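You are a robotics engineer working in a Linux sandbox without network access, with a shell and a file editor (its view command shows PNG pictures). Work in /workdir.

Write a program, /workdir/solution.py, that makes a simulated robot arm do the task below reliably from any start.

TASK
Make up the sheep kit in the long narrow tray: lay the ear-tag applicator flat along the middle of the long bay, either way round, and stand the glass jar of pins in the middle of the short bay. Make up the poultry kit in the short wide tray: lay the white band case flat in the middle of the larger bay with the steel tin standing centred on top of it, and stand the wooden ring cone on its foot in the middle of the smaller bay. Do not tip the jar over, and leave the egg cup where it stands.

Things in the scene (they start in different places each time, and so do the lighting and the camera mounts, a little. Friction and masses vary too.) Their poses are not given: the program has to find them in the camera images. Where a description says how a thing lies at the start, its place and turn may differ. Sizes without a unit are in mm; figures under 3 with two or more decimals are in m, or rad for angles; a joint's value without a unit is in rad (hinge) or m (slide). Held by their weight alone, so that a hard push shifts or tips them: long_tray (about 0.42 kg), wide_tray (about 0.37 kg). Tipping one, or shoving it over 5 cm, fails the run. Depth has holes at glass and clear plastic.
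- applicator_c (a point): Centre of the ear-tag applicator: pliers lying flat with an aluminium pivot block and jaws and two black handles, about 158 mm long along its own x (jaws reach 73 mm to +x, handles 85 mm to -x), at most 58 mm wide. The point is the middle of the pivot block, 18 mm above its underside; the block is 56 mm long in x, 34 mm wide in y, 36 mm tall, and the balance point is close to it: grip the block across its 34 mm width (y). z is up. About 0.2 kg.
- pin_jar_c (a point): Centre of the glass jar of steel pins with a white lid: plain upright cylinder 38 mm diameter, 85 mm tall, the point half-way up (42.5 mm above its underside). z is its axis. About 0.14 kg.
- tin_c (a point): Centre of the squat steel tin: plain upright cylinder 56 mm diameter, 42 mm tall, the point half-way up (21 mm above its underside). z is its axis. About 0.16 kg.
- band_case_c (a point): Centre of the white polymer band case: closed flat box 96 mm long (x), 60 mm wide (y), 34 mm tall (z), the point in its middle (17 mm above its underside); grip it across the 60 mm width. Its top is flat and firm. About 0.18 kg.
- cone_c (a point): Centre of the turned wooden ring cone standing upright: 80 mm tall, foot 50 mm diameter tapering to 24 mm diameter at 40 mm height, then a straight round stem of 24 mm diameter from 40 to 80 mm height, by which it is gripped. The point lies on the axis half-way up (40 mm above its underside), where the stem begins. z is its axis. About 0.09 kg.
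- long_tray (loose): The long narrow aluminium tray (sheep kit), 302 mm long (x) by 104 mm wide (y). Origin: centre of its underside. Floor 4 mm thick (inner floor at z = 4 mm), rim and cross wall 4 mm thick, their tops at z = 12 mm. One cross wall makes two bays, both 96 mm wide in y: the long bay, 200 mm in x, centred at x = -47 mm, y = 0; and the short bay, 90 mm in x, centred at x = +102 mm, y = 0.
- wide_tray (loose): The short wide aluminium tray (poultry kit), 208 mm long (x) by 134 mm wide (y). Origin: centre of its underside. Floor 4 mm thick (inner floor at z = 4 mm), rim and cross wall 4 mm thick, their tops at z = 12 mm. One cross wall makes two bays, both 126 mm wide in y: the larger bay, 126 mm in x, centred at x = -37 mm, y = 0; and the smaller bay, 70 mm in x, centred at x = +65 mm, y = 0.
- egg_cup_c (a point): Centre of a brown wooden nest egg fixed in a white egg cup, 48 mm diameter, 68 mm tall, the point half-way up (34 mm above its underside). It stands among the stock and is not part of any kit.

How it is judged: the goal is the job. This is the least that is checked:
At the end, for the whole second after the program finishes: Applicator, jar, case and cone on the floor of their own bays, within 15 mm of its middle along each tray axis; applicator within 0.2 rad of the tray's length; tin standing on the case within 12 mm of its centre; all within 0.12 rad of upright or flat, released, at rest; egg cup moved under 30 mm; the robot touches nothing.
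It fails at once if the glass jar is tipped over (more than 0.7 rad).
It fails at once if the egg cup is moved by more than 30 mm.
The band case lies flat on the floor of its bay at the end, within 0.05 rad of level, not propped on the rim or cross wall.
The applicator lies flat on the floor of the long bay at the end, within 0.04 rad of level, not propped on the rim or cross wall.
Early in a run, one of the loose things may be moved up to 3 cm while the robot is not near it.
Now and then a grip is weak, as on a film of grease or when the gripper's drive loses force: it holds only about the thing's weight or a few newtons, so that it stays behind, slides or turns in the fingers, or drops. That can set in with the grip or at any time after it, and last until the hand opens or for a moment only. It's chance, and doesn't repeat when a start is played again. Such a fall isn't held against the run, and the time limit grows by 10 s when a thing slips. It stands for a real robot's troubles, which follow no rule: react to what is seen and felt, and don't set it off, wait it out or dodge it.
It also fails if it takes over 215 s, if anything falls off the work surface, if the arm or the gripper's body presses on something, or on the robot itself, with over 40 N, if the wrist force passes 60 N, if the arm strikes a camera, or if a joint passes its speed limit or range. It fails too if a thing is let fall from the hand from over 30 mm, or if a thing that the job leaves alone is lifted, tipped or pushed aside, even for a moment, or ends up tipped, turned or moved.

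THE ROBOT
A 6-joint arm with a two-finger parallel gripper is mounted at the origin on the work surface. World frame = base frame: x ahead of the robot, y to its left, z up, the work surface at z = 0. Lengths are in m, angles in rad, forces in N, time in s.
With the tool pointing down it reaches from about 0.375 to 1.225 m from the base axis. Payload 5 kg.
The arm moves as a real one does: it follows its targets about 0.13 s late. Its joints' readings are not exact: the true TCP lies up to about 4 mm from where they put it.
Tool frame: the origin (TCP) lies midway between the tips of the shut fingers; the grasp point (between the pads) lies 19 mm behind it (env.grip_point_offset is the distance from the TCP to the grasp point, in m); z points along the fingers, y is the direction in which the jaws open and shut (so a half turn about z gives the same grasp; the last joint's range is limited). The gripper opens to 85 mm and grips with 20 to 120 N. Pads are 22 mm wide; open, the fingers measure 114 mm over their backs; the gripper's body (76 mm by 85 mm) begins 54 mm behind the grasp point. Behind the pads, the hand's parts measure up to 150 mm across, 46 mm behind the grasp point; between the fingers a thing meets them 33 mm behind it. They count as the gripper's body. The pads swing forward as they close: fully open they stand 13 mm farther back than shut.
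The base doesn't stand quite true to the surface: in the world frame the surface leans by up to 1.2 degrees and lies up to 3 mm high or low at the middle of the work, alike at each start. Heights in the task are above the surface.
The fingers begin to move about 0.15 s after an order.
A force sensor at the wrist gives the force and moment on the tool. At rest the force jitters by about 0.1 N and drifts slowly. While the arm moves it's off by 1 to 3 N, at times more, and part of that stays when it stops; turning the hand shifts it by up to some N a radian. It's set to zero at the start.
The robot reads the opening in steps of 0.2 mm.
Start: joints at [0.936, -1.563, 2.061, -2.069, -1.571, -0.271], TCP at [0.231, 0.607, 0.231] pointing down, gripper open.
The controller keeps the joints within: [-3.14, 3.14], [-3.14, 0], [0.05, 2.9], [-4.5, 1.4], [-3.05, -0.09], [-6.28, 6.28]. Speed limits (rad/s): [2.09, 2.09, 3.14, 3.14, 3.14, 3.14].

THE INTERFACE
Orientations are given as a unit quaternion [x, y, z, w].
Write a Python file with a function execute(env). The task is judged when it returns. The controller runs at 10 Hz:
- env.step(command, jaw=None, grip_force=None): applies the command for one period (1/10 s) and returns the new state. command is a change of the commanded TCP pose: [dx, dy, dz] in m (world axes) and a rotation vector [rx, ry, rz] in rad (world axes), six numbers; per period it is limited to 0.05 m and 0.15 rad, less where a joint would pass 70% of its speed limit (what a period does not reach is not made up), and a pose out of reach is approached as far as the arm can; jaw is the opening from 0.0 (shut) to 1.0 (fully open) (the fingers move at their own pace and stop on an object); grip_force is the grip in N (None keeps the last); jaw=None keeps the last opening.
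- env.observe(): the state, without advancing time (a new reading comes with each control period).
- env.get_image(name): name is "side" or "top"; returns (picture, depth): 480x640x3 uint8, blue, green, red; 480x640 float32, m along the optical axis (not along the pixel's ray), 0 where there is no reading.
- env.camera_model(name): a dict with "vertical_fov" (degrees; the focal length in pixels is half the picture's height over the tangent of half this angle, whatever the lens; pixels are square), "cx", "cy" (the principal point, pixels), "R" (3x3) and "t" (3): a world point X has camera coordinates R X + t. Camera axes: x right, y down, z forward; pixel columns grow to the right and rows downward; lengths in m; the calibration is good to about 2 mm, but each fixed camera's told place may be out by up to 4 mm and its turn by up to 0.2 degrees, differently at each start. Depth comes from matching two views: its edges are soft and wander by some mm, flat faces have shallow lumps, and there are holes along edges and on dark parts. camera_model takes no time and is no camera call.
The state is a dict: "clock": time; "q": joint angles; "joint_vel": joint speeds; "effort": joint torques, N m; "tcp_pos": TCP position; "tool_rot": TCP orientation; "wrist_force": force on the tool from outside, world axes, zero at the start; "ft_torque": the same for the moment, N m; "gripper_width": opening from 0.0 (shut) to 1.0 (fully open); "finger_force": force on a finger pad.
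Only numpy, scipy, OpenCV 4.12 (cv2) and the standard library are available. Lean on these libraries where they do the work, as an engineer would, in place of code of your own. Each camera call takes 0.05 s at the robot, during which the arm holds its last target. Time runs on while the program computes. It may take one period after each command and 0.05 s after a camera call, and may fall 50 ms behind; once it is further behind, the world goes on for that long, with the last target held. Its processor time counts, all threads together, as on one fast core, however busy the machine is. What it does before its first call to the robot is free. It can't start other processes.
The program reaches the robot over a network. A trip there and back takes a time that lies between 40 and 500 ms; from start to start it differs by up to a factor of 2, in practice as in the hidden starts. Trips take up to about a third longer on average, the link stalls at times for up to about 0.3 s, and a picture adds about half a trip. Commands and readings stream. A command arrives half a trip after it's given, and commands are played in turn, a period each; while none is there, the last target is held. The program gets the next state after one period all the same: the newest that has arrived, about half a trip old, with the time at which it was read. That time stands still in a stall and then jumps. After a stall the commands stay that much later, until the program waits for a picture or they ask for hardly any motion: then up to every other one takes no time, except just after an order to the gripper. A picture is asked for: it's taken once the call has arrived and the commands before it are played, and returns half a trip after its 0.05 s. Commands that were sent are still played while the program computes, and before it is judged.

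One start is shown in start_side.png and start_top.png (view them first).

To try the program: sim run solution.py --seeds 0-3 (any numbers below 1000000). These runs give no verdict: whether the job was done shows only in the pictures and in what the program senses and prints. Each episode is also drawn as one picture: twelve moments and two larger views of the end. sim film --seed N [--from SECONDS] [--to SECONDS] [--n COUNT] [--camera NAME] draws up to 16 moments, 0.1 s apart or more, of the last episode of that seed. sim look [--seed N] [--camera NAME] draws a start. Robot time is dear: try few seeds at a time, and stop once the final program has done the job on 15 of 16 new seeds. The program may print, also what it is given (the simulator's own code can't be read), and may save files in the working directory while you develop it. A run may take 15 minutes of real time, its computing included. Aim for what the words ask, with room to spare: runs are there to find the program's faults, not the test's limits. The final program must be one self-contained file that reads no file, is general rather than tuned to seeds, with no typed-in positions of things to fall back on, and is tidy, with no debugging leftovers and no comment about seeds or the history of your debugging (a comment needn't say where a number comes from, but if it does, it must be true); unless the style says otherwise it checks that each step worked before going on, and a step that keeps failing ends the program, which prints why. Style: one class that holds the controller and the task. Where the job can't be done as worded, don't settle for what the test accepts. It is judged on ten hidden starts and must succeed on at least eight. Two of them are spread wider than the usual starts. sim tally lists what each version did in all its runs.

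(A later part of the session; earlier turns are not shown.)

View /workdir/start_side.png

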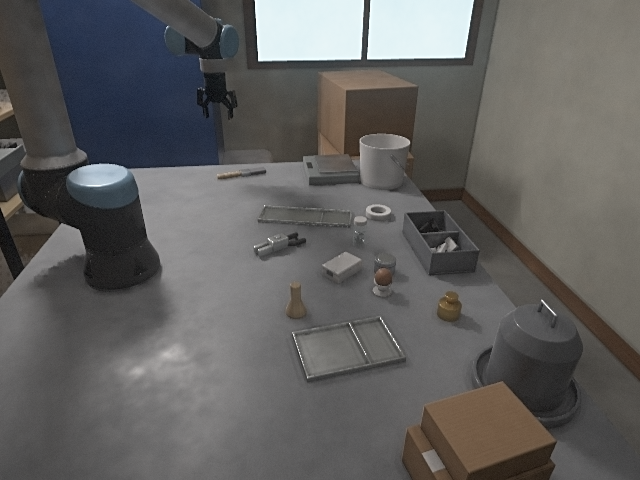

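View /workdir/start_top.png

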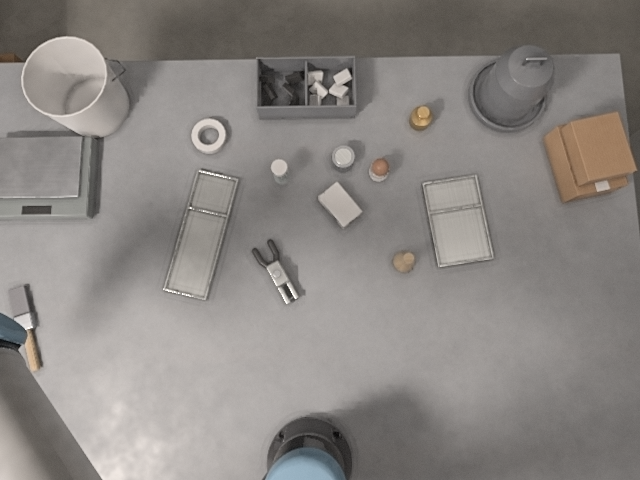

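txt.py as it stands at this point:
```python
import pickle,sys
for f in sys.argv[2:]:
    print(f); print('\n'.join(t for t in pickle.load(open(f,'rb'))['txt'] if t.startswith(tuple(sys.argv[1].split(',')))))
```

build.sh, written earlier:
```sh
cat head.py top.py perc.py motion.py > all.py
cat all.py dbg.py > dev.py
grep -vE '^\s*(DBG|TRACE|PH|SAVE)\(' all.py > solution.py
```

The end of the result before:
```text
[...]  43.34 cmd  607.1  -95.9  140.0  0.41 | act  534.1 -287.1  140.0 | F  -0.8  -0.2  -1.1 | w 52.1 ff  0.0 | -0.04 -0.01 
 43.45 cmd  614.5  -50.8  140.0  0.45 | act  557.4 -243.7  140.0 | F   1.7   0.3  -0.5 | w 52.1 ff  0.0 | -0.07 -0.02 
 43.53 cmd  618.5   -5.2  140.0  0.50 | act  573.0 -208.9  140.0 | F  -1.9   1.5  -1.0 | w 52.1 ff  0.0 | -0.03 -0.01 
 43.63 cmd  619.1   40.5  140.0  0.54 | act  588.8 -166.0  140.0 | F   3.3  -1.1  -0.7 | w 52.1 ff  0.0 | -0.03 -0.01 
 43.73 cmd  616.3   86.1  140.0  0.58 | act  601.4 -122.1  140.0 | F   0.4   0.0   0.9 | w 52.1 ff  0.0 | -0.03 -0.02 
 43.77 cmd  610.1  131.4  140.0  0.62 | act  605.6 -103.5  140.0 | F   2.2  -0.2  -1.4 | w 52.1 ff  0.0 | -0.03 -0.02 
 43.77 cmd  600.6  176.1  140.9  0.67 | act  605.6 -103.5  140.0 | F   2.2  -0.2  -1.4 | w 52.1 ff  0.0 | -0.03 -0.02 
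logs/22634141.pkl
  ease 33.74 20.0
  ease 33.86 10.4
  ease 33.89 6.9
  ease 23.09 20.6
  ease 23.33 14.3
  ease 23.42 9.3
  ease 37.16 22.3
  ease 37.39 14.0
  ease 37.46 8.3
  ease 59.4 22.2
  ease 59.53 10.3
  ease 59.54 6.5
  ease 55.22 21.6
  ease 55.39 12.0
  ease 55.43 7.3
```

```bash
cd /workdir && sh build.sh; wc -l solution.py; awk 'length>110{print FILENAME": "FNR}' solution.py; grep -nE "DBG|TRACE|PH\(|SAVE|CHECK|seed|open\(|pickle" solution.py; python3 -m pyflakes solution.py 2>&1 | head; python3 - <<'EOF'
import ast,re
s=open('solution.py').read(); t=ast.parse(s)
names=[n.name for n in ast.walk(t) if isinstance(n,ast.FunctionDef)]+[x.id for n in t.body if isinstance(n,ast.Assign) for x in n.targets if isinstance(x,ast.Name)]
print([n for n in names if len(re.findall(r'\b'+n+r'\b',s))<2])
EOF
grep -n "#" solution.py | cut -c1-150; sed -n '/def ease_grip/,/def lower/p;/def plan_move/,/def goal/p' solution.py
```

```text
942 solution.py
['execute', '__init__']
71:# slices: the solid; edges: the outline seen from above; period: turn after which it looks
72:# the same (0 if round); warmth: log(red / blue) against the table; width: across the grip;
73:# tips: height of the fingertips above its underside when gripped; carry: height of its
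74:# underside on the way; discs: (x, radius) of circles that cover it in plan; shifts: places
75:# along x, in mm, at which it may be gripped.
109:# Half length and half width to the middle of the rim, and x of the cross wall.
125:# Stages (step, steps to each side) of the search that fits an outline.
129:# Plan grid over the part of the table in front of the arm.
136:# Where each thing goes: tray and x of the bay's middle. The tin goes on the case.
139:# The things with the most room to spare go first, while the camera offset is still unknown.
145:# How far past a thing's width the fingers are ordered. Ordered shut, they would wedge on top
146:# of a thing that slides out, because the pads swing forward as they close.
148:PAD_STIFFNESS = 35 / MM  # finger force per ordered closing beyond contact
149:MAX_SLIDE = 26 * MM  # a thing that slides farther has left the fingers
155:EARLY = 30.0  # until then, expect that a thing far from the hand may still be moved
172:        self.offset = np.zeros(4)  # from the top camera's plan positions to the robot's
184:    # ---------------------------------------------------------------- cameras
262:    # ------------------------------------------------------------- perception
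355:        sag = thing.height / 3 if thing.warmth else 0  # depth rounds off the narrow wooden tops
408:        shape = min(  # edges in the depth wander by a pixel or two
416:        hue = np.median((view.redness - view.warmth / 2)[window][upper])  # below zero for brass
501:                if name in ORDER:  # an egg cup that is not recognised counts as clutter
566:    # ----------------------------------------------------------------- motion
666:            if attempt == 0 or not light:  # a grip that is only weak for now needs the order too
692:    # --------------------------------------------------------------- planning
749:        if underneath > goal[2] + 20 * MM:  # its place is taken, so anything else goes first
773:        # Discs (centres, radius, height above the thing's underside) that cover thing and hand.
777:        if np.linalg.norm(end - start) < 30 * MM:  # only a correction
795:    # ------------------------------------------------------------------- task
805:        if name == "applicator":  # its handles are longer than its jaws
875:        if self.early and name in BAYS:  # the tray may have been moved since the last look
    def ease_grip(self):
        """Back the fingers off to a light grip; False if the force does not come down.

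        Under the full grip nothing yields, and a thing that has slid down in the fingers would
        meet the tray with a great force. Under a light one it slides back up.
        """
        order = (self.opening() if self.grip_is_firm() else self.firm_opening) + 0.28 * MM
        for attempt in range(5):
            force = self.state["finger_force"]
            light = force < LIGHT_GRIP + 3.5
            if attempt == 0 or not light:  # a grip that is only weak for now needs the order too
                self.command(self.target, order)
            if light:
                return True
            for _ in range(20):
                before = self.state
                self.command(self.target)
                now = self.state["finger_force"]
                fresh = self.state["clock"] > before["clock"]
                if fresh and now < force - 1.5 and abs(now - before["finger_force"]) < 0.5:
                    break
            order += (now - LIGHT_GRIP) / PAD_STIFFNESS
        return False

    def lower(self, z, speed, limit):
    def plan_move(self, name, goal):
        """Choose the hand's poses for picking and placing that leave it the most room."""
        thing, pose, heights = THINGS[name], self.poses[name], self.obstacles(name)
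        release = min(thing.width + 18 * MM, FULL_OPENING)
        half_turns = np.pi * np.arange(-2, 3)
        yaws = pose[3] + half_turns if thing.period else np.arange(-6, 13) * np.pi / 12
        yaws = [yaw for yaw in yaws if abs(yaw - self.park[3] / 2) < 0.6 * np.pi]

        def hand(where, yaw, shift, lift):
            return np.array([*where[:2] + turn(yaw)[:, 0] * shift, where[2] + lift, yaw])

        options = []
        for yaw, shift, higher, gap in product(yaws, MM * np.array(thing.shifts), (0, 7 * MM),
                                               MM * np.array([20, 16, 12, 9, 7])):
            opening = min(thing.width + 2 * gap, FULL_OPENING)
            lift = thing.tips + higher - self.tip_setback(thing.width)
            pick = hand(pose, yaw, shift, lift)
            room = min(self.hand_room(heights, pick, opening), (opening - thing.width) / 2)
            merit = (min(room, 12 * MM) + 0.1 * room - 0.15 * abs(shift) - 0.4 * higher
                     - 0.2 * MM * abs(yaw - self.park[3] / 2))
            options.append((merit, room, pick, opening, shift, lift))
        _, room, pick, opening, shift, lift = max(options, key=lambda option: option[0])
        turns = [wrap(goal[3] - pose[3])] if thing.period else np.arange(-6, 7) * np.pi / 12
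        places = [hand(goal, pick[3] + angle, shift, lift) for angle in turns]
        place = max(places, key=lambda p: min(self.hand_room(heights, p, release), 20 * MM)
                    - MM * abs(p[3] - pick[3]))
        underneath = max(self.sample(self.spread(heights, radius), goal[:2] + x * turn(goal[3])[:, 0])
                         for x, radius in thing.discs)
        if underneath > goal[2] + 20 * MM:  # its place is taken, so anything else goes first
            room = min(room, MM)
        return Record(name=name, start=pose, goal=goal, pick=pick, place=place, opening=opening,
                      release=release, lift=lift, shift=shift, room=room, heights=heights)

    def plan_route(self, move):
        """Hand poses from above the pick to above the place.

        The thing is carried low and round its neighbours rather than over them, so that it
        has little way to fall and nothing to fall on.
        """
        thing = THINGS[move.name]
        start, end = move.pick[:2], move.place[:2]
        steps = np.arange(-0.3, 0.31, 0.03)
        vias = (start + end) / 2 + np.stack(np.meshgrid(steps, steps), -1).reshape(-1, 2)
        first, second = (np.linalg.norm(vias - point, axis=1)[:, None] + 1e-6 for point in (start, end))
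        share = np.linspace(0, 1, 70)
        length = first + second
        xy = (start + np.minimum(share * length / first, 1)[..., None] * (vias - start)[:, None]
              + np.maximum((share * length - first) / second, 0)[..., None] * (end - vias)[:, None])
        swing = share * (move.place[3] - move.pick[3])
        heading = move.start[3] + swing if thing.period else move.pick[3] + swing
        centre = xy - move.shift * np.c_[np.cos(move.pick[3] + swing), np.sin(move.pick[3] + swing)]
        axis = np.c_[np.cos(heading), np.sin(heading)]
        # Discs (centres, radius, height above the thing's underside) that cover thing and hand.
        parts = [(centre + x * axis, radius, 0) for x, radius in thing.discs]
        parts += [(xy, thing.width / 2 + 18 * MM, thing.tips), (xy, 70 * MM, thing.tips + 30 * MM)]
        low = thing.carry
        if np.linalg.norm(end - start) < 30 * MM:  # only a correction
            low = min(low, move.goal[2] + MAX_SLIDE + 2 * MM)

        def height_needed(margin):
            needs = [self.sample(self.spread(move.heights, radius + margin), where) + 15 * MM - underside
                     for where, radius, underside in parts]
            return np.maximum(np.max(needs, axis=0), low)

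        needed = height_needed(40 * MM if self.early else 12 * MM)
        reach = np.linalg.norm(xy, axis=2)
        excess = needed + height_needed(45 * MM) / 2 - 1.5 * low
        cost = length[:, 0] * (1 + 150 * excess + 500 * np.maximum(0.42 - reach, 0)
                               + 500 * np.maximum(xy[..., 0] - max(start[0], end[0]) - 0.08, 0)).mean(axis=1)
        best = cost.argmin()
        apart = np.abs(share[:, None] - share) * length[best]
        z = (needed[best] - np.maximum(apart - 25 * MM, 0)).max(axis=1)
        return np.c_[xy[best], z + move.lift, move.pick[3] + swing]

    # ------------------------------------------------------------------- task

    def goal(self, name):
```

```bash
cd /workdir && python3 txt.py "  side" logs/*.pkl | awk '$1=="side" && $NF>0.4 {print $(NF-2), $0}' | sort -n | head -14
```

```bash
cd /workdir && sim run solution.py --seeds 200-203
```

```text
-0.3   side side applicator -0.3 0.89 0.76
-0.03   side top wide tray -0.03 0.77 1.0
0.0   side top tin 0.0 0.93 1.0
0.0   side top tin 0.0 0.93 1.0
0.09   side top jar 0.09 0.96 1.0
0.68   side side wide tray 0.68 0.68 0.85
0.7   side side jar 0.7 0.7 0.63
0.74   side side cone 0.74 0.74 0.71
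0.78   side side cone 0.78 0.78 1.0
0.79   side top jar 0.79 0.79 1.0
0.83   side side cone 0.83 0.83 1.0
0.83   side side tin 0.83 0.83 0.98
0.84   side top wide tray 0.84 0.84 1.0
0.87   side side cone 0.87 0.87 0.57
```

```text
seed 200: ran (119.37 s, 5.21 s of it while the program computed)
  peaks (forces smoothed over 0.04 s; joint_speed as a share of its limit): {'wrist_N': 8.63, 'joint_speed': 0.44}
  printed:
    applicator: the case has moved; looking again
    Both kits are made up.
seed 201: ran (132.66 s, 5.42 s of it while the program computed)
  peaks (forces smoothed over 0.04 s; joint_speed as a share of its limit): {'wrist_N': 19.7, 'joint_speed': 0.46}
  printed:
    applicator: the case has moved; looking again
    tin: it slipped from the fingers; looking again
    Both kits are made up.
seed 202: ran (104.37 s, 4.53 s of it while the program computed)
  peaks (forces smoothed over 0.04 s; joint_speed as a share of its limit): {'wrist_N': 9.01, 'joint_speed': 0.45}
  printed:
    applicator: the tin has moved; looking again
    Both kits are made up.
seed 203: ran (103.95 s, 4.12 s of it while the program computed)
  peaks (forces smoothed over 0.04 s; joint_speed as a share of its limit): {'wrist_N': 9.67, 'joint_speed': 0.48}
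  printed:
    applicator: the applicator has moved; looking again
    Both kits are made up.
seed 200 drawn, picture: /workdir/pics/film_41_200.png
seed 201 drawn, picture: /workdir/pics/film_41_201.png
seed 202 drawn, picture: /workdir/pics/film_41_202.png
seed 203 drawn, picture: /workdir/pics/film_41_203.png
4 run
```

```bash
cd /workdir && cat > ends.py <<'EOF'
import sys,glob,cv2,numpy as np
T=[]
for s in sys.argv[1:]:
    f=sorted(glob.glob(f'pics/film_*_{s}.png'),key=lambda x:int(x.split('_')[1]))[-1]; im=cv2.imread(f)[675:]
    t=cv2.resize(im[70:370,60:540],None,fx=2,fy=2,interpolation=cv2.INTER_CUBIC); cv2.putText(t,s,(10,30),0,1,(0,255,255),2); T.append(t)
T+=[T[0]*0]*(len(T)%2)
cv2.imwrite('m.png',np.vstack([np.hstack(T[i:i+2]) for i in range(0,len(T),2)]))
EOF
python3 ends.py 200 201 202 203
```

View /workdir/m.png

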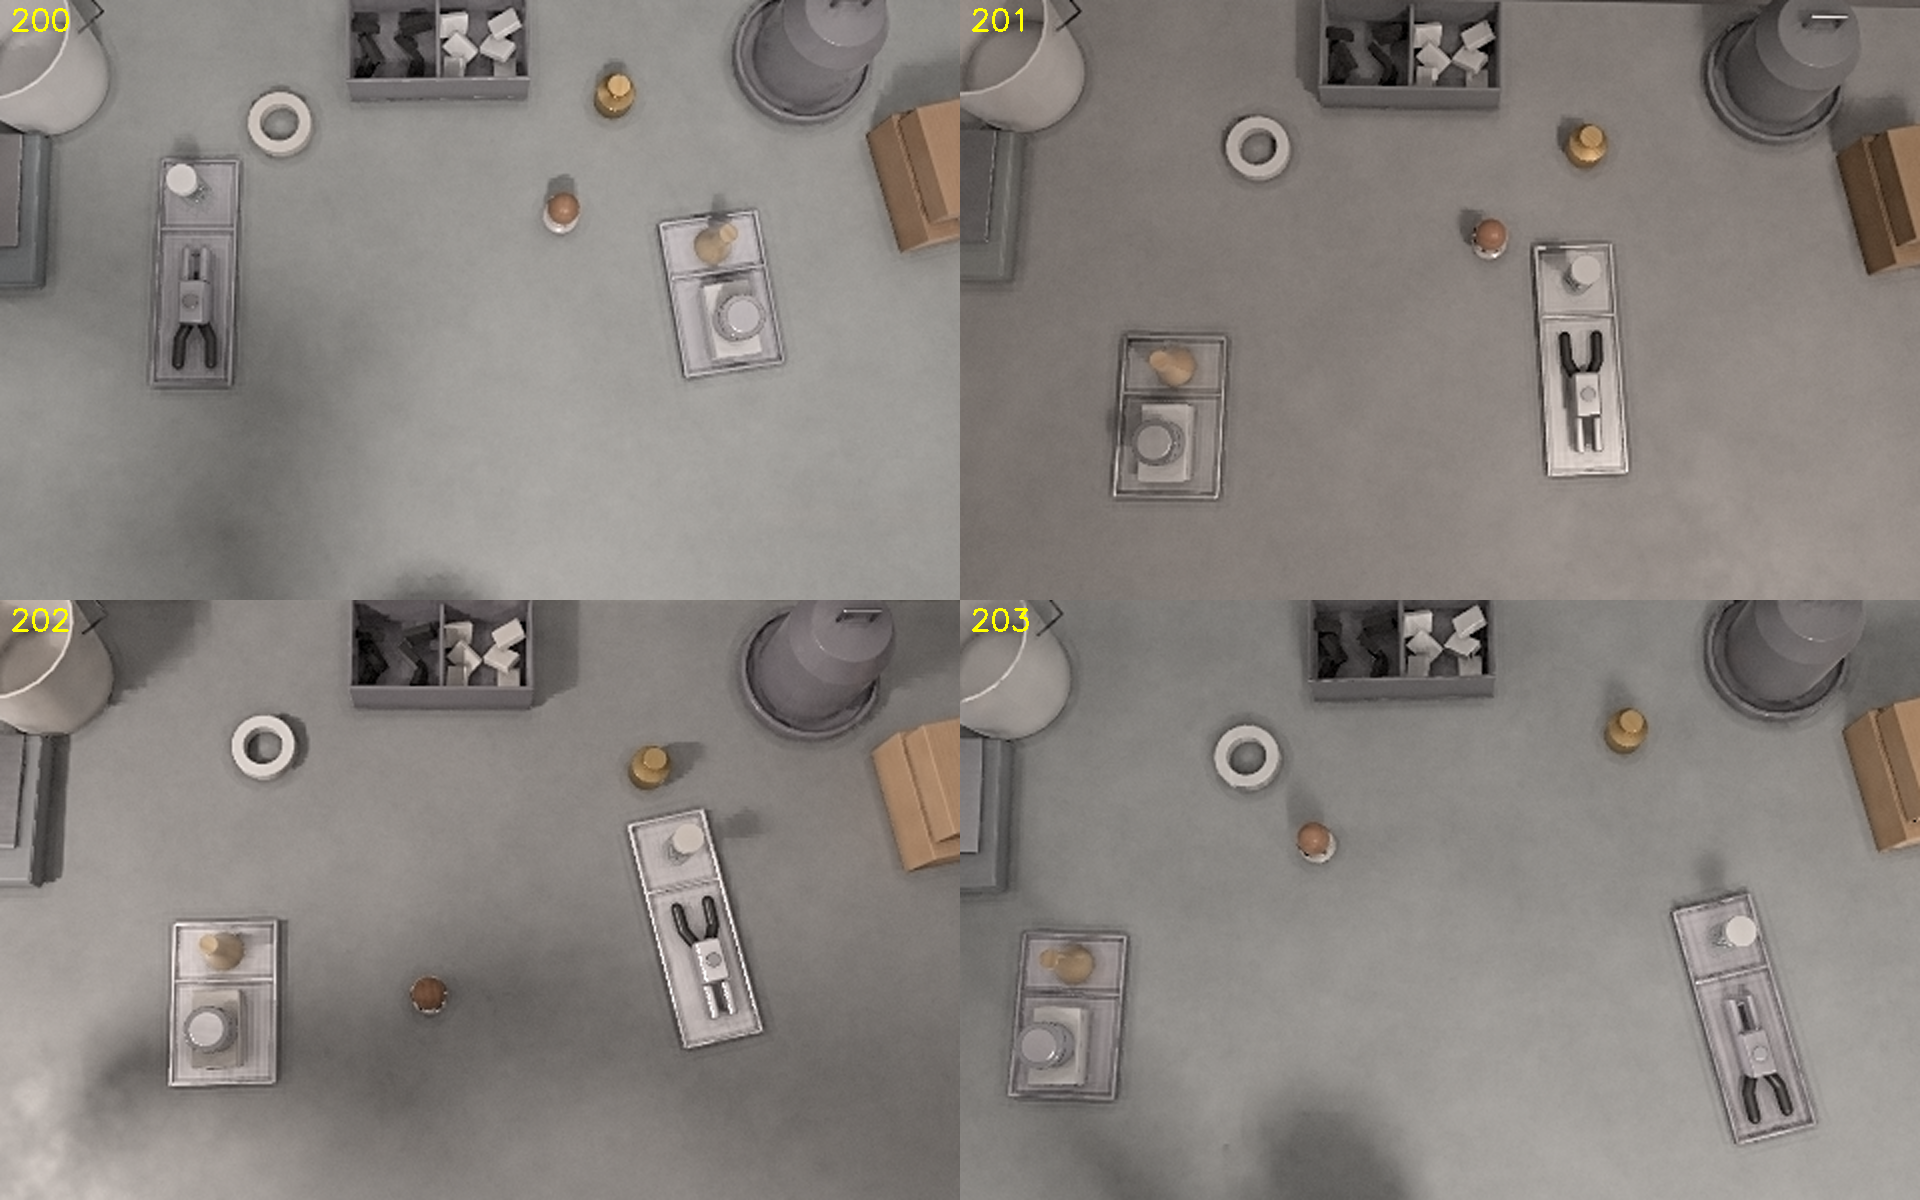

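```bash
cd /workdir && sim run solution.py --seeds 204-207 | grep -v drawn; python3 ends.py 204 205 206 207
```

View /workdir/m.png

```text
seed 204: ran (115.89 s, 4.33 s of it while the program computed)
  peaks (forces smoothed over 0.04 s; joint_speed as a share of its limit): {'wrist_N': 18.0, 'joint_speed': 0.47}
  printed:
    applicator: the applicator has moved; looking again
    Both kits are made up.
seed 205: ran (110.41 s, 4.94 s of it while the program computed)
  peaks (forces smoothed over 0.04 s; joint_speed as a share of its limit): {'wrist_N': 15.1, 'joint_speed': 0.61}
  printed:
    applicator: the tin has moved; looking again
    Both kits are made up.
seed 206: ran (131.67 s, 5.43 s of it while the program computed)
  peaks (forces smoothed over 0.04 s; joint_speed as a share of its limit): {'wrist_N': 6.13, 'joint_speed': 0.49}
  printed:
    case: the long tray has moved; looking again
    tin: it slipped from the fingers; looking again
    applicator: it slipped from the fingers; looking again
    Both kits are made up.
seed 207: ran (106.73 s, 4.47 s of it while the program computed)
  peaks (forces smoothed over 0.04 s; joint_speed as a share of its limit): {'wrist_N': 11.54, 'joint_speed': 0.47}
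  printed:
    applicator: the long tray has moved; looking again
    Both kits are made up.
4 run
```

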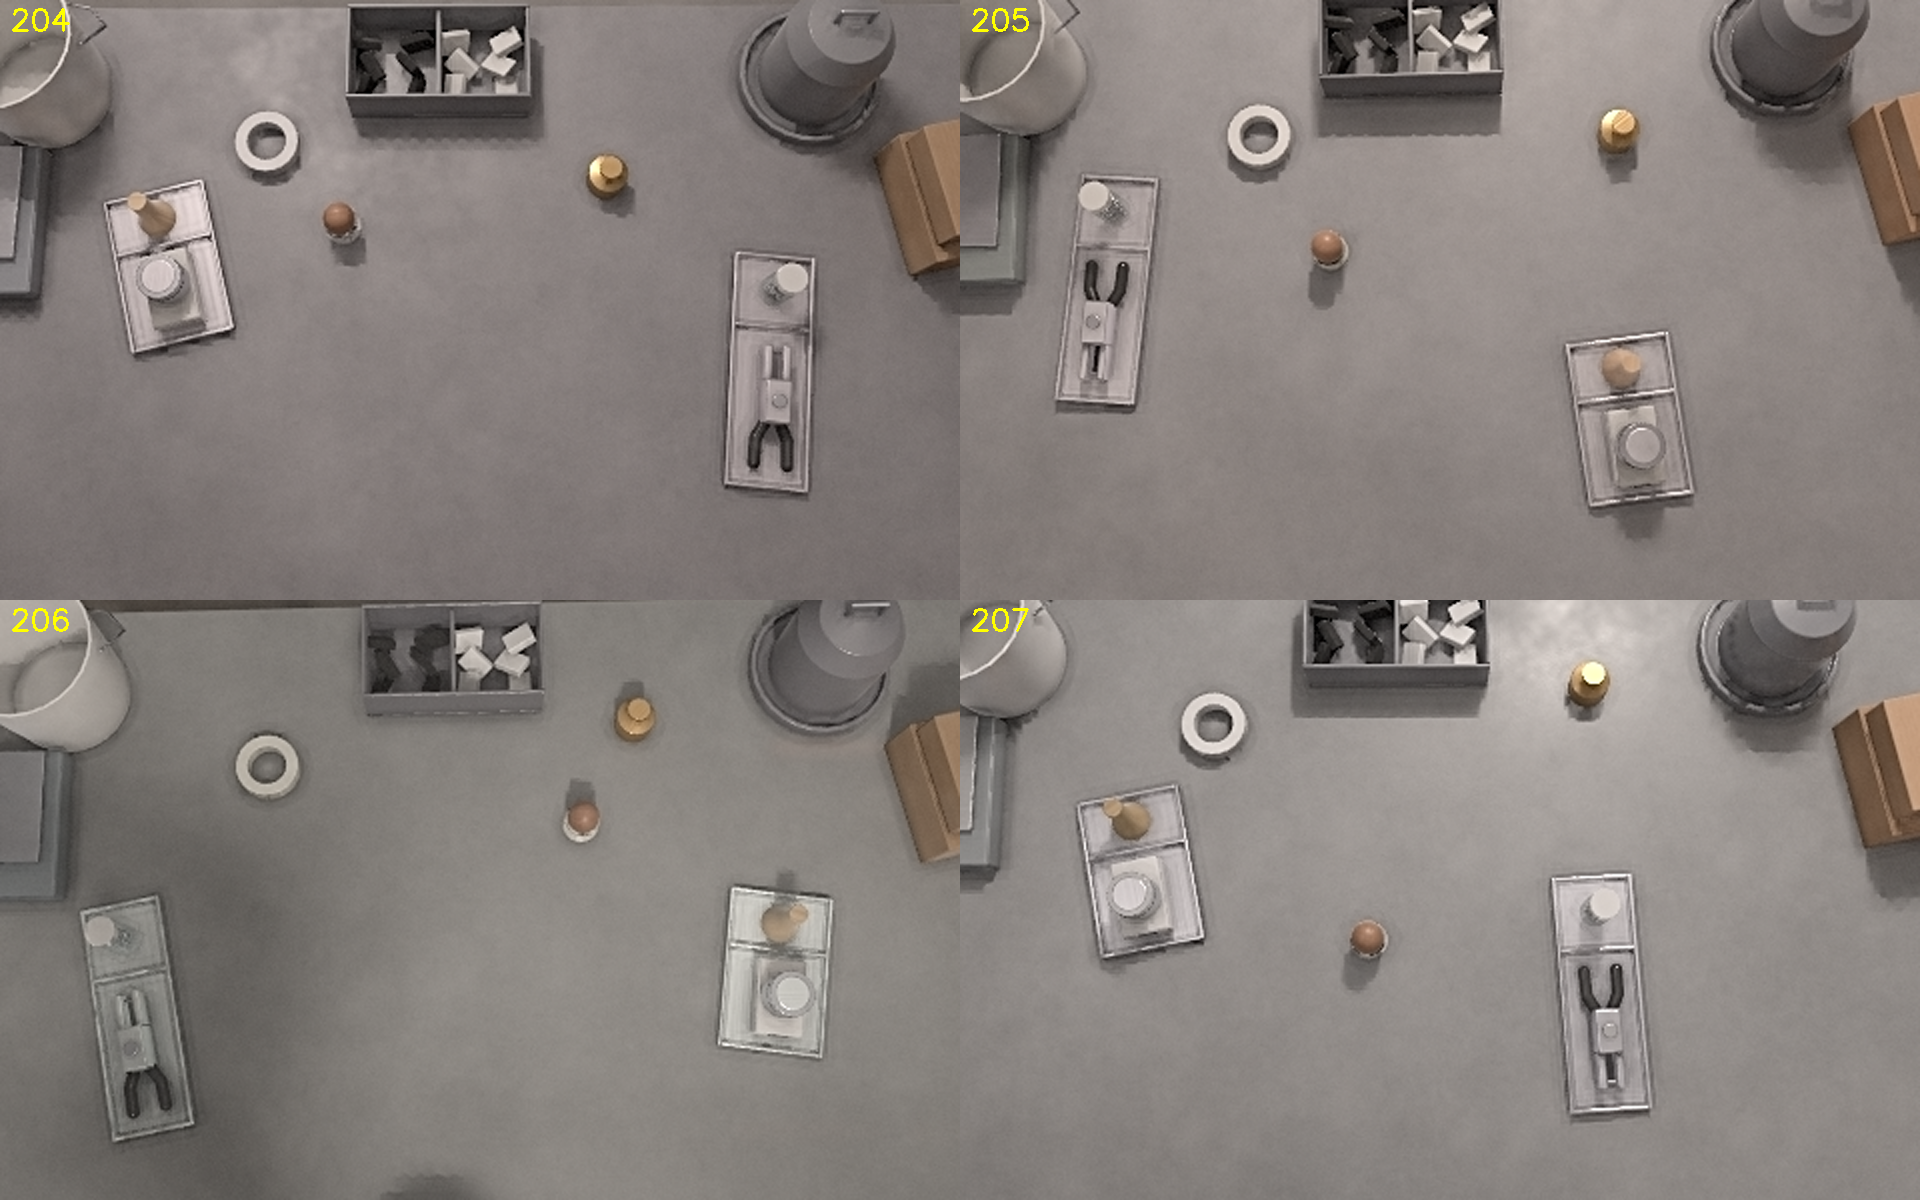

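```bash
cd /workdir && sim run solution.py --seeds 208-211 | grep -v drawn; python3 ends.py 208 209 210 211
```

View /workdir/m.png

```text
seed 208: ran (115.36 s, 4.98 s of it while the program computed)
  peaks (forces smoothed over 0.04 s; joint_speed as a share of its limit): {'wrist_N': 17.62, 'joint_speed': 0.46}
  printed:
    applicator: the cone has moved; looking again
    Both kits are made up.
seed 209: ran (117.75 s, 4.5 s of it while the program computed)
  peaks (forces smoothed over 0.04 s; joint_speed as a share of its limit): {'wrist_N': 15.33, 'joint_speed': 0.47}
  printed:
    Both kits are made up.
seed 210: ran (124.67 s, 5.11 s of it while the program computed)
  peaks (forces smoothed over 0.04 s; joint_speed as a share of its limit): {'wrist_N': 15.24, 'joint_speed': 0.46}
  printed:
    applicator: the case has moved; looking again
    Both kits are made up.
seed 211: ran (111.17 s, 3.98 s of it while the program computed)
  peaks (forces smoothed over 0.04 s; joint_speed as a share of its limit): {'wrist_N': 5.93, 'joint_speed': 0.47}
  printed:
    applicator: the wide tray has moved; looking again
    Both kits are made up.
4 run
```

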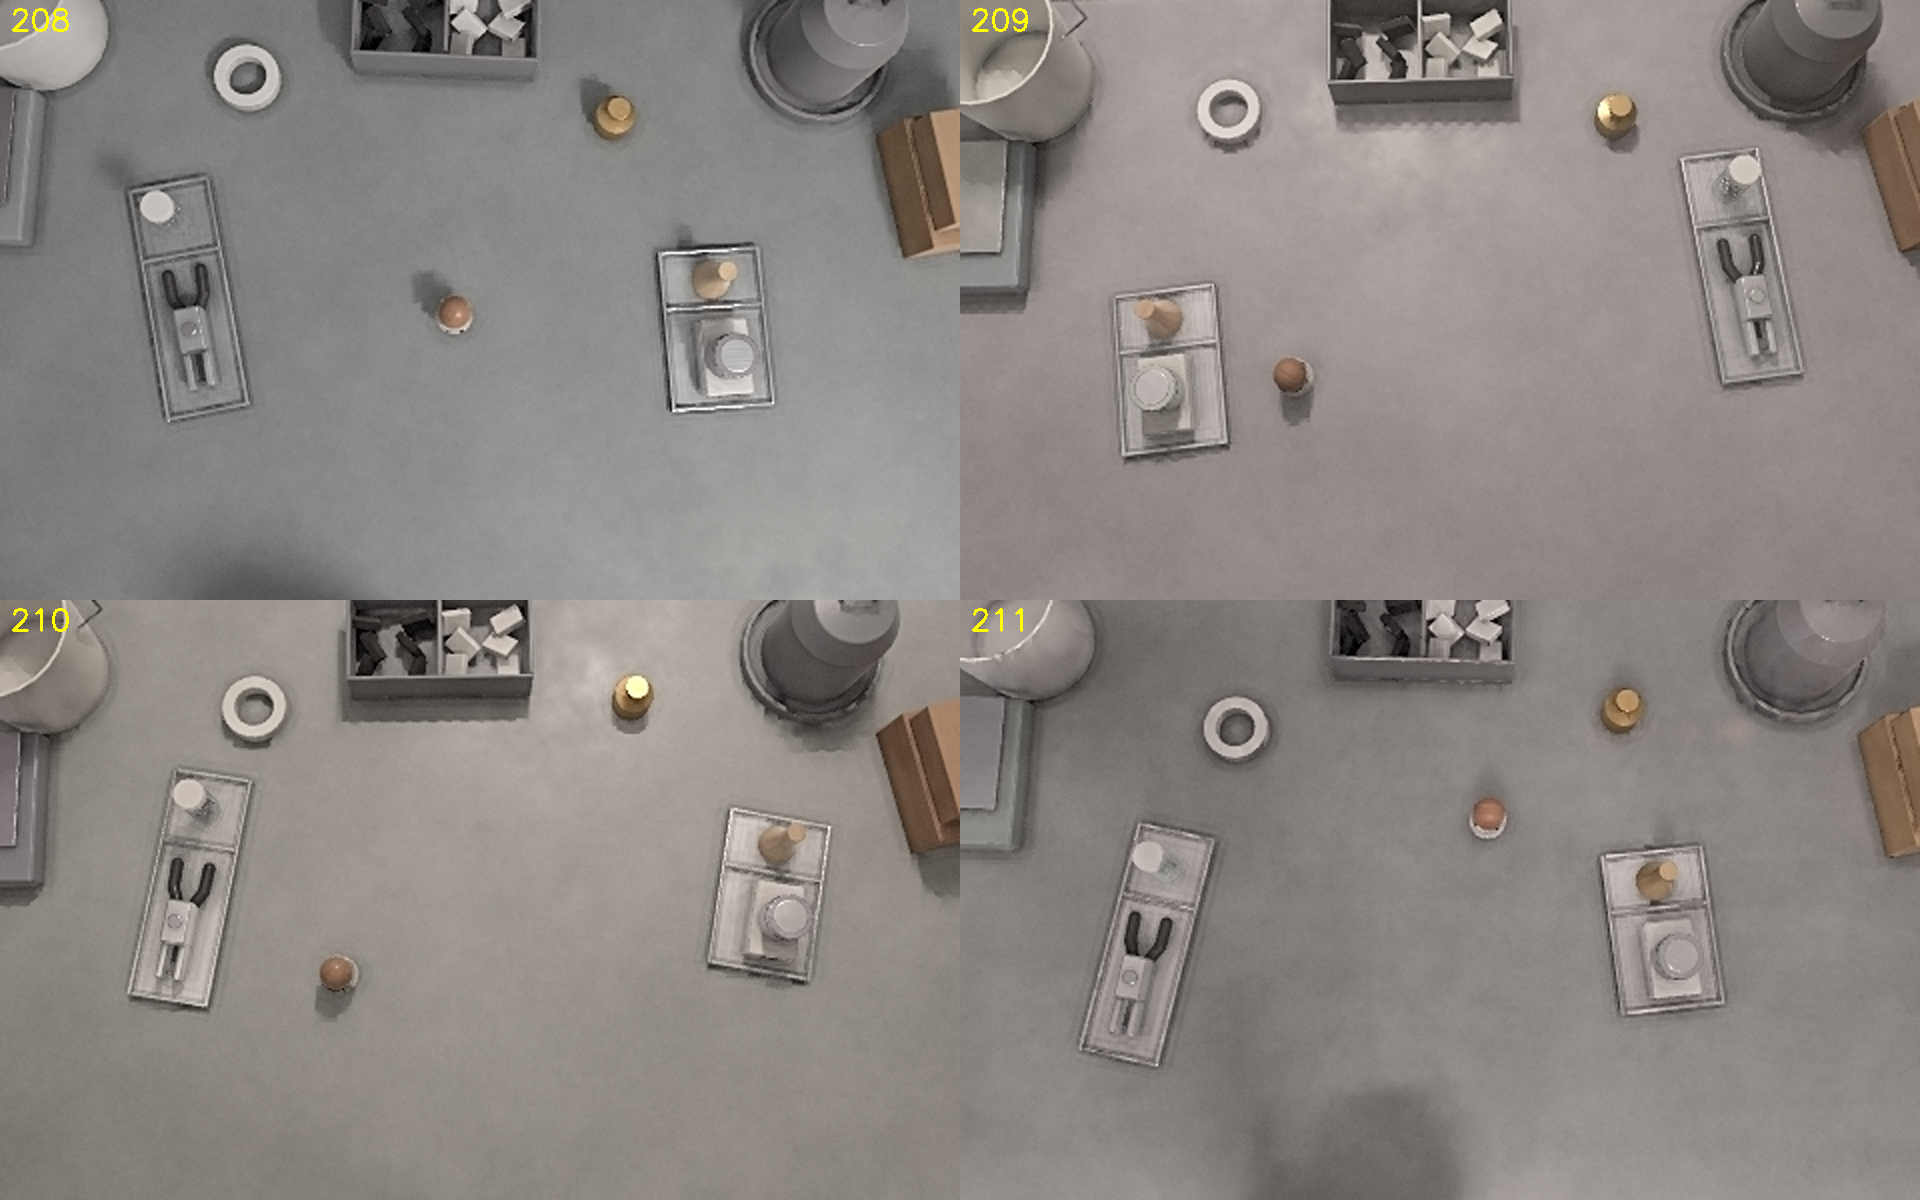

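```bash
cd /workdir && sim run solution.py --seeds 212-215 | grep -v drawn; python3 ends.py 212 213 214 215; sim tally | tail -40
```

View /workdir/m.png

```text
seed 212: ran (169.69 s, 5.67 s of it while the program computed)
  peaks (forces smoothed over 0.04 s; joint_speed as a share of its limit): {'wrist_N': 7.29, 'joint_speed': 0.51}
  printed:
    applicator: the cone has moved; looking again
    jar: it slipped from the fingers; looking again
    Both kits are made up.
seed 213: stopped at 76.42 s: the force at the wrist passed 60 N (76.42 s, 3.07 s of it while the program computed)
  peaks (forces smoothed over 0.04 s; joint_speed as a share of its limit): {'wrist_N': 61.42, 'joint_speed': 0.47}
  printed:
    applicator: the wide tray has moved; looking again
seed 214: ran (148.32 s, 5.6 s of it while the program computed)
  peaks (forces smoothed over 0.04 s; joint_speed as a share of its limit): {'wrist_N': 13.08, 'joint_speed': 0.45}
  printed:
    applicator: the jar has moved; looking again
    applicator: it slipped from the fingers; looking again
    Both kits are made up.
seed 215: ran (121.14 s, 3.71 s of it while the program computed)
  peaks (forces smoothed over 0.04 s; joint_speed as a share of its limit): {'wrist_N': 7.37, 'joint_speed': 0.45}
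  printed:
    applicator: the applicator has moved; looking again
    Both kits are made up.
4 run
versions 1-3: 12 runs
version 4, dev.py: 1 runs, on seeds 0; peak wrist force 60 N, highest fall 0 mm, largest shift of a thing to be left alone 0 mm
version 5, exp.py: 1 runs, on seeds 0; peak wrist force 61 N, highest fall 0 mm, largest shift of a thing to be left alone 0 mm
version 6, dev.py: 1 runs, on seeds 0; peak wrist force 25 N, highest fall 0 mm, largest shift of a thing to be left alone 0 mm
version 7, dev.py: 4 runs, on seeds 0-3; peak wrist force 60 N, highest fall 0 mm, largest shift of a thing to be left alone 0 mm
version 8, dev.py: 4 runs, on seeds 3-6; peak wrist force 24 N, highest fall 0 mm, largest shift of a thing to be left alone 0 mm
version 9, dev.py: 4 runs, on seeds 4,7-9; peak wrist force 34 N, highest fall 1 mm, largest shift of a thing to be left alone 0 mm
version 10, e1.py: 1 runs, on seeds 10; peak wrist force 7 N, highest fall 7 mm, largest shift of a thing to be left alone 0 mm
version 11, e2.py: 1 runs, on seeds 11; peak wrist force 8 N, highest fall 10 mm, largest shift of a thing to be left alone 0 mm
version 12, e1.py: 2 runs, on seeds 12-13; peak wrist force 5 N, highest fall 24 mm, largest shift of a thing to be left alone 0 mm
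version 13, dev.py: 4 runs, on seeds 100-103; peak wrist force 21 N, highest fall 0 mm, largest shift of a thing to be left alone 0 mm
version 14, dev.py: 2 runs, on seeds 102-103; peak wrist force 21 N, highest fall 1 mm, largest shift of a thing to be left alone 0 mm
version 15, solution.py as it stands: 16 runs, on seeds 200-215; peak wrist force 61 N, highest fall 13 mm, largest shift of a thing to be left alone 0 mm
```

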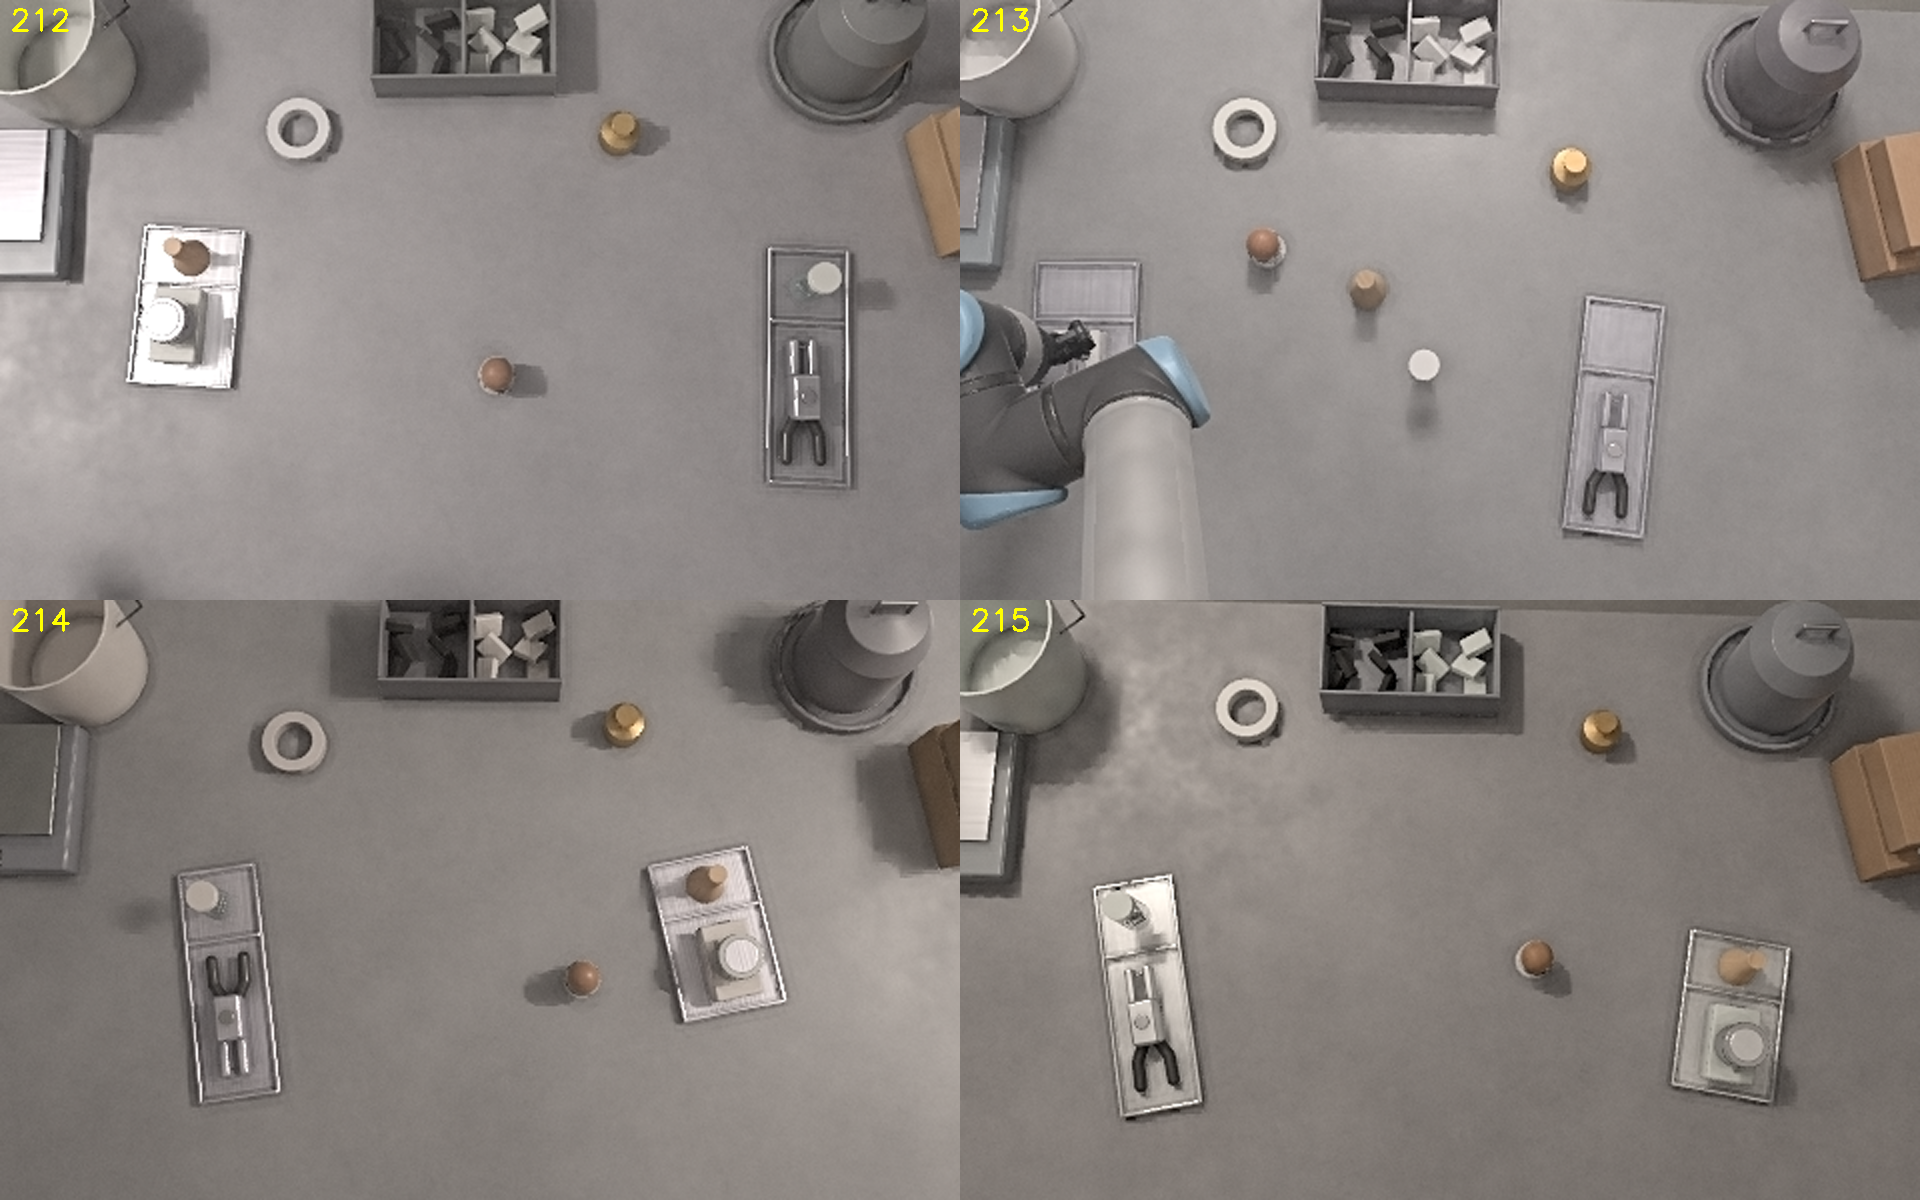

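```bash
cd /workdir && sim film --seed 213 --from 73.4 --to 76.42 --n 16 --camera side; ls -t pics | head -2; cp pics/$(ls -t pics | head -1) m.png; python3 -c "
import cv2;print(cv2.imread('m.png').shape)"
```

View /workdir/m.png

```text
picture: /workdir/pics/part_2_213.png
part_2_213.png
film_53_215.png
(900, 1200, 3)
```

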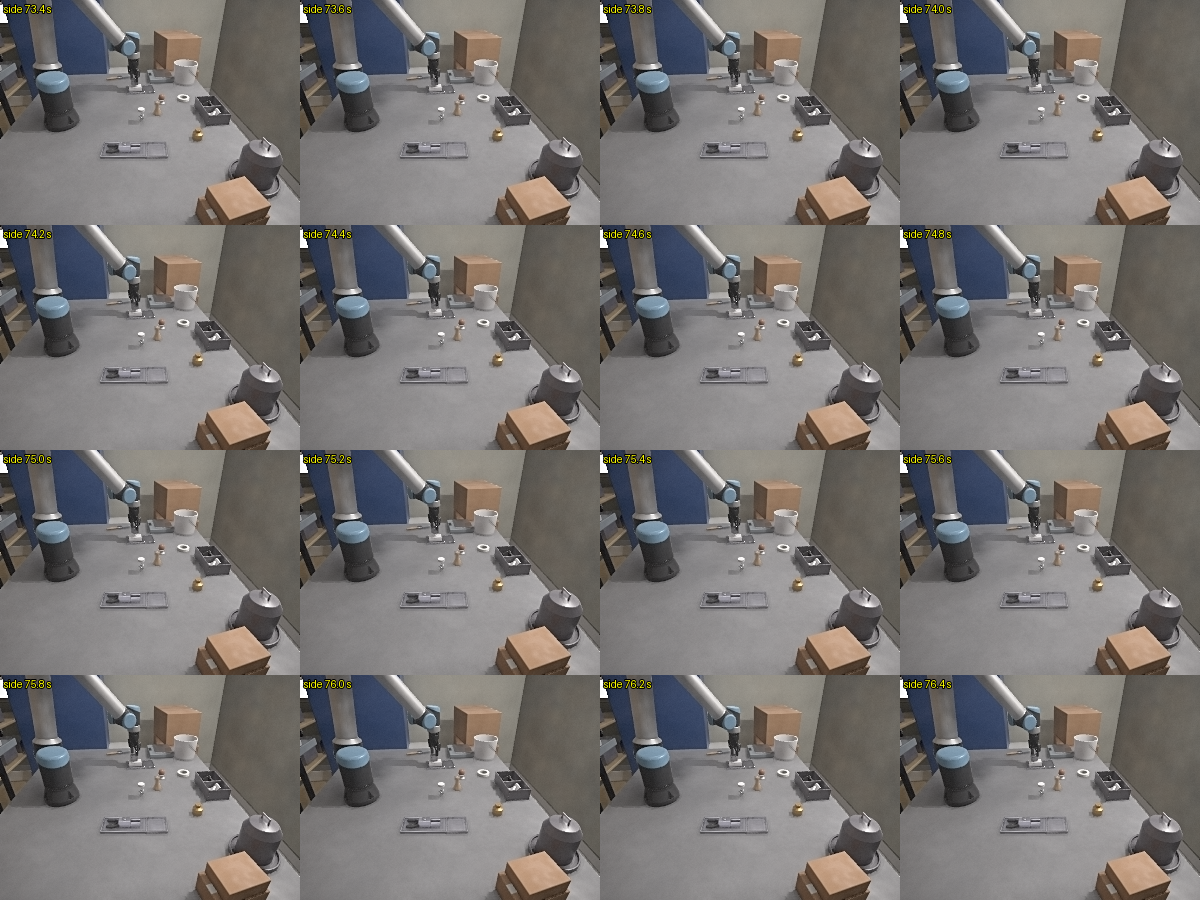

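```bash
cd /workdir && python3 - <<'EOF'
import cv2,numpy as np
im=cv2.imread('pics/part_2_213.png'); T=[cv2.resize(im[r*225+55:r*225+100,c*300+115:c*300+160],None,fx=7,fy=7,interpolation=cv2.INTER_CUBIC) for r in range(4) for c in range(4)]
cv2.imwrite('m.png',np.vstack([np.hstack(T[i:i+4]) for i in range(0,16,4)]))
im=cv2.imread('pics/film_53_213.png' if __import__('os').path.exists('pics/film_53_213.png') else sorted(__import__('glob').glob('pics/film_*_213.png'))[-1])
cv2.imwrite('m2.png',cv2.resize(im[675+110:675+210,600+220:600+330],None,fx=8,fy=8,interpolation=cv2.INTER_CUBIC))
EOF
```

View /workdir/m.png

View /workdir/m2.png

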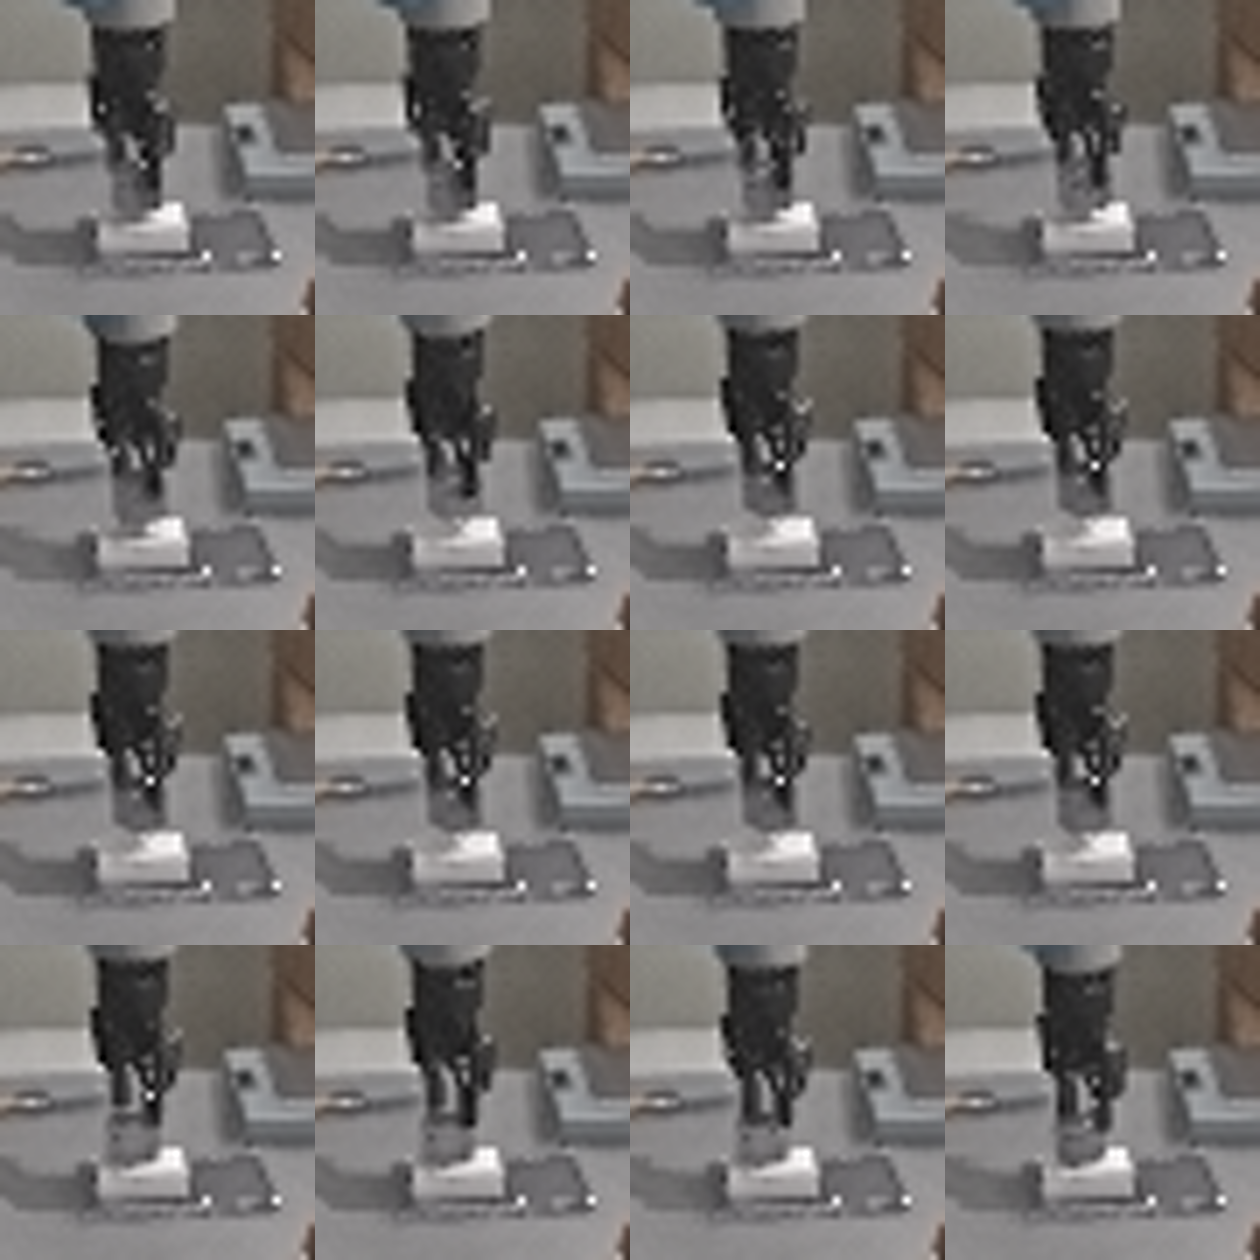

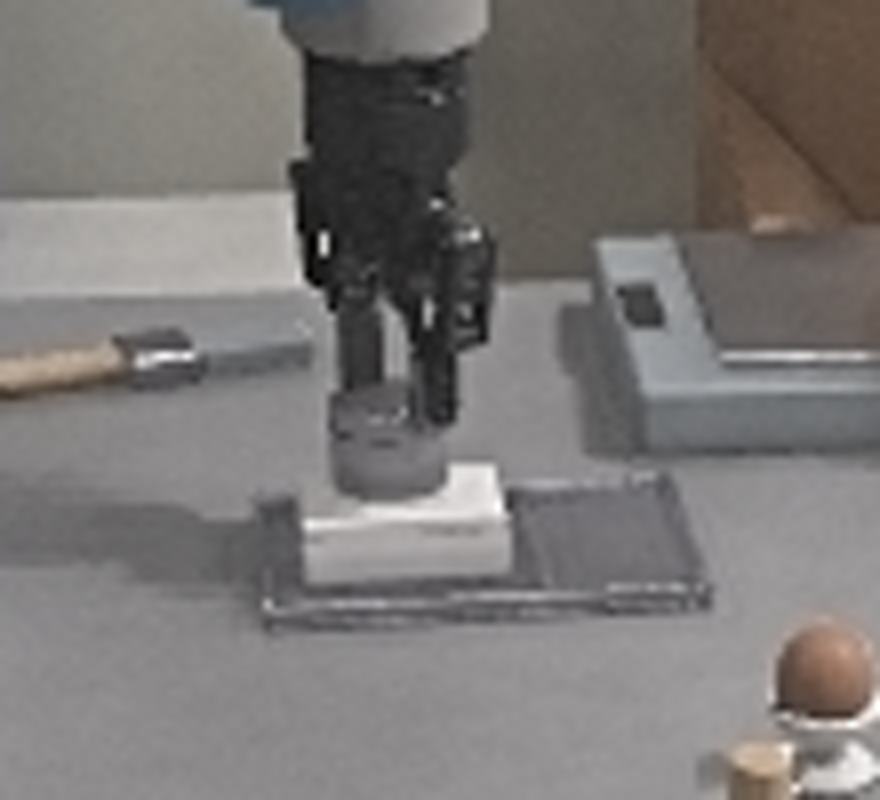

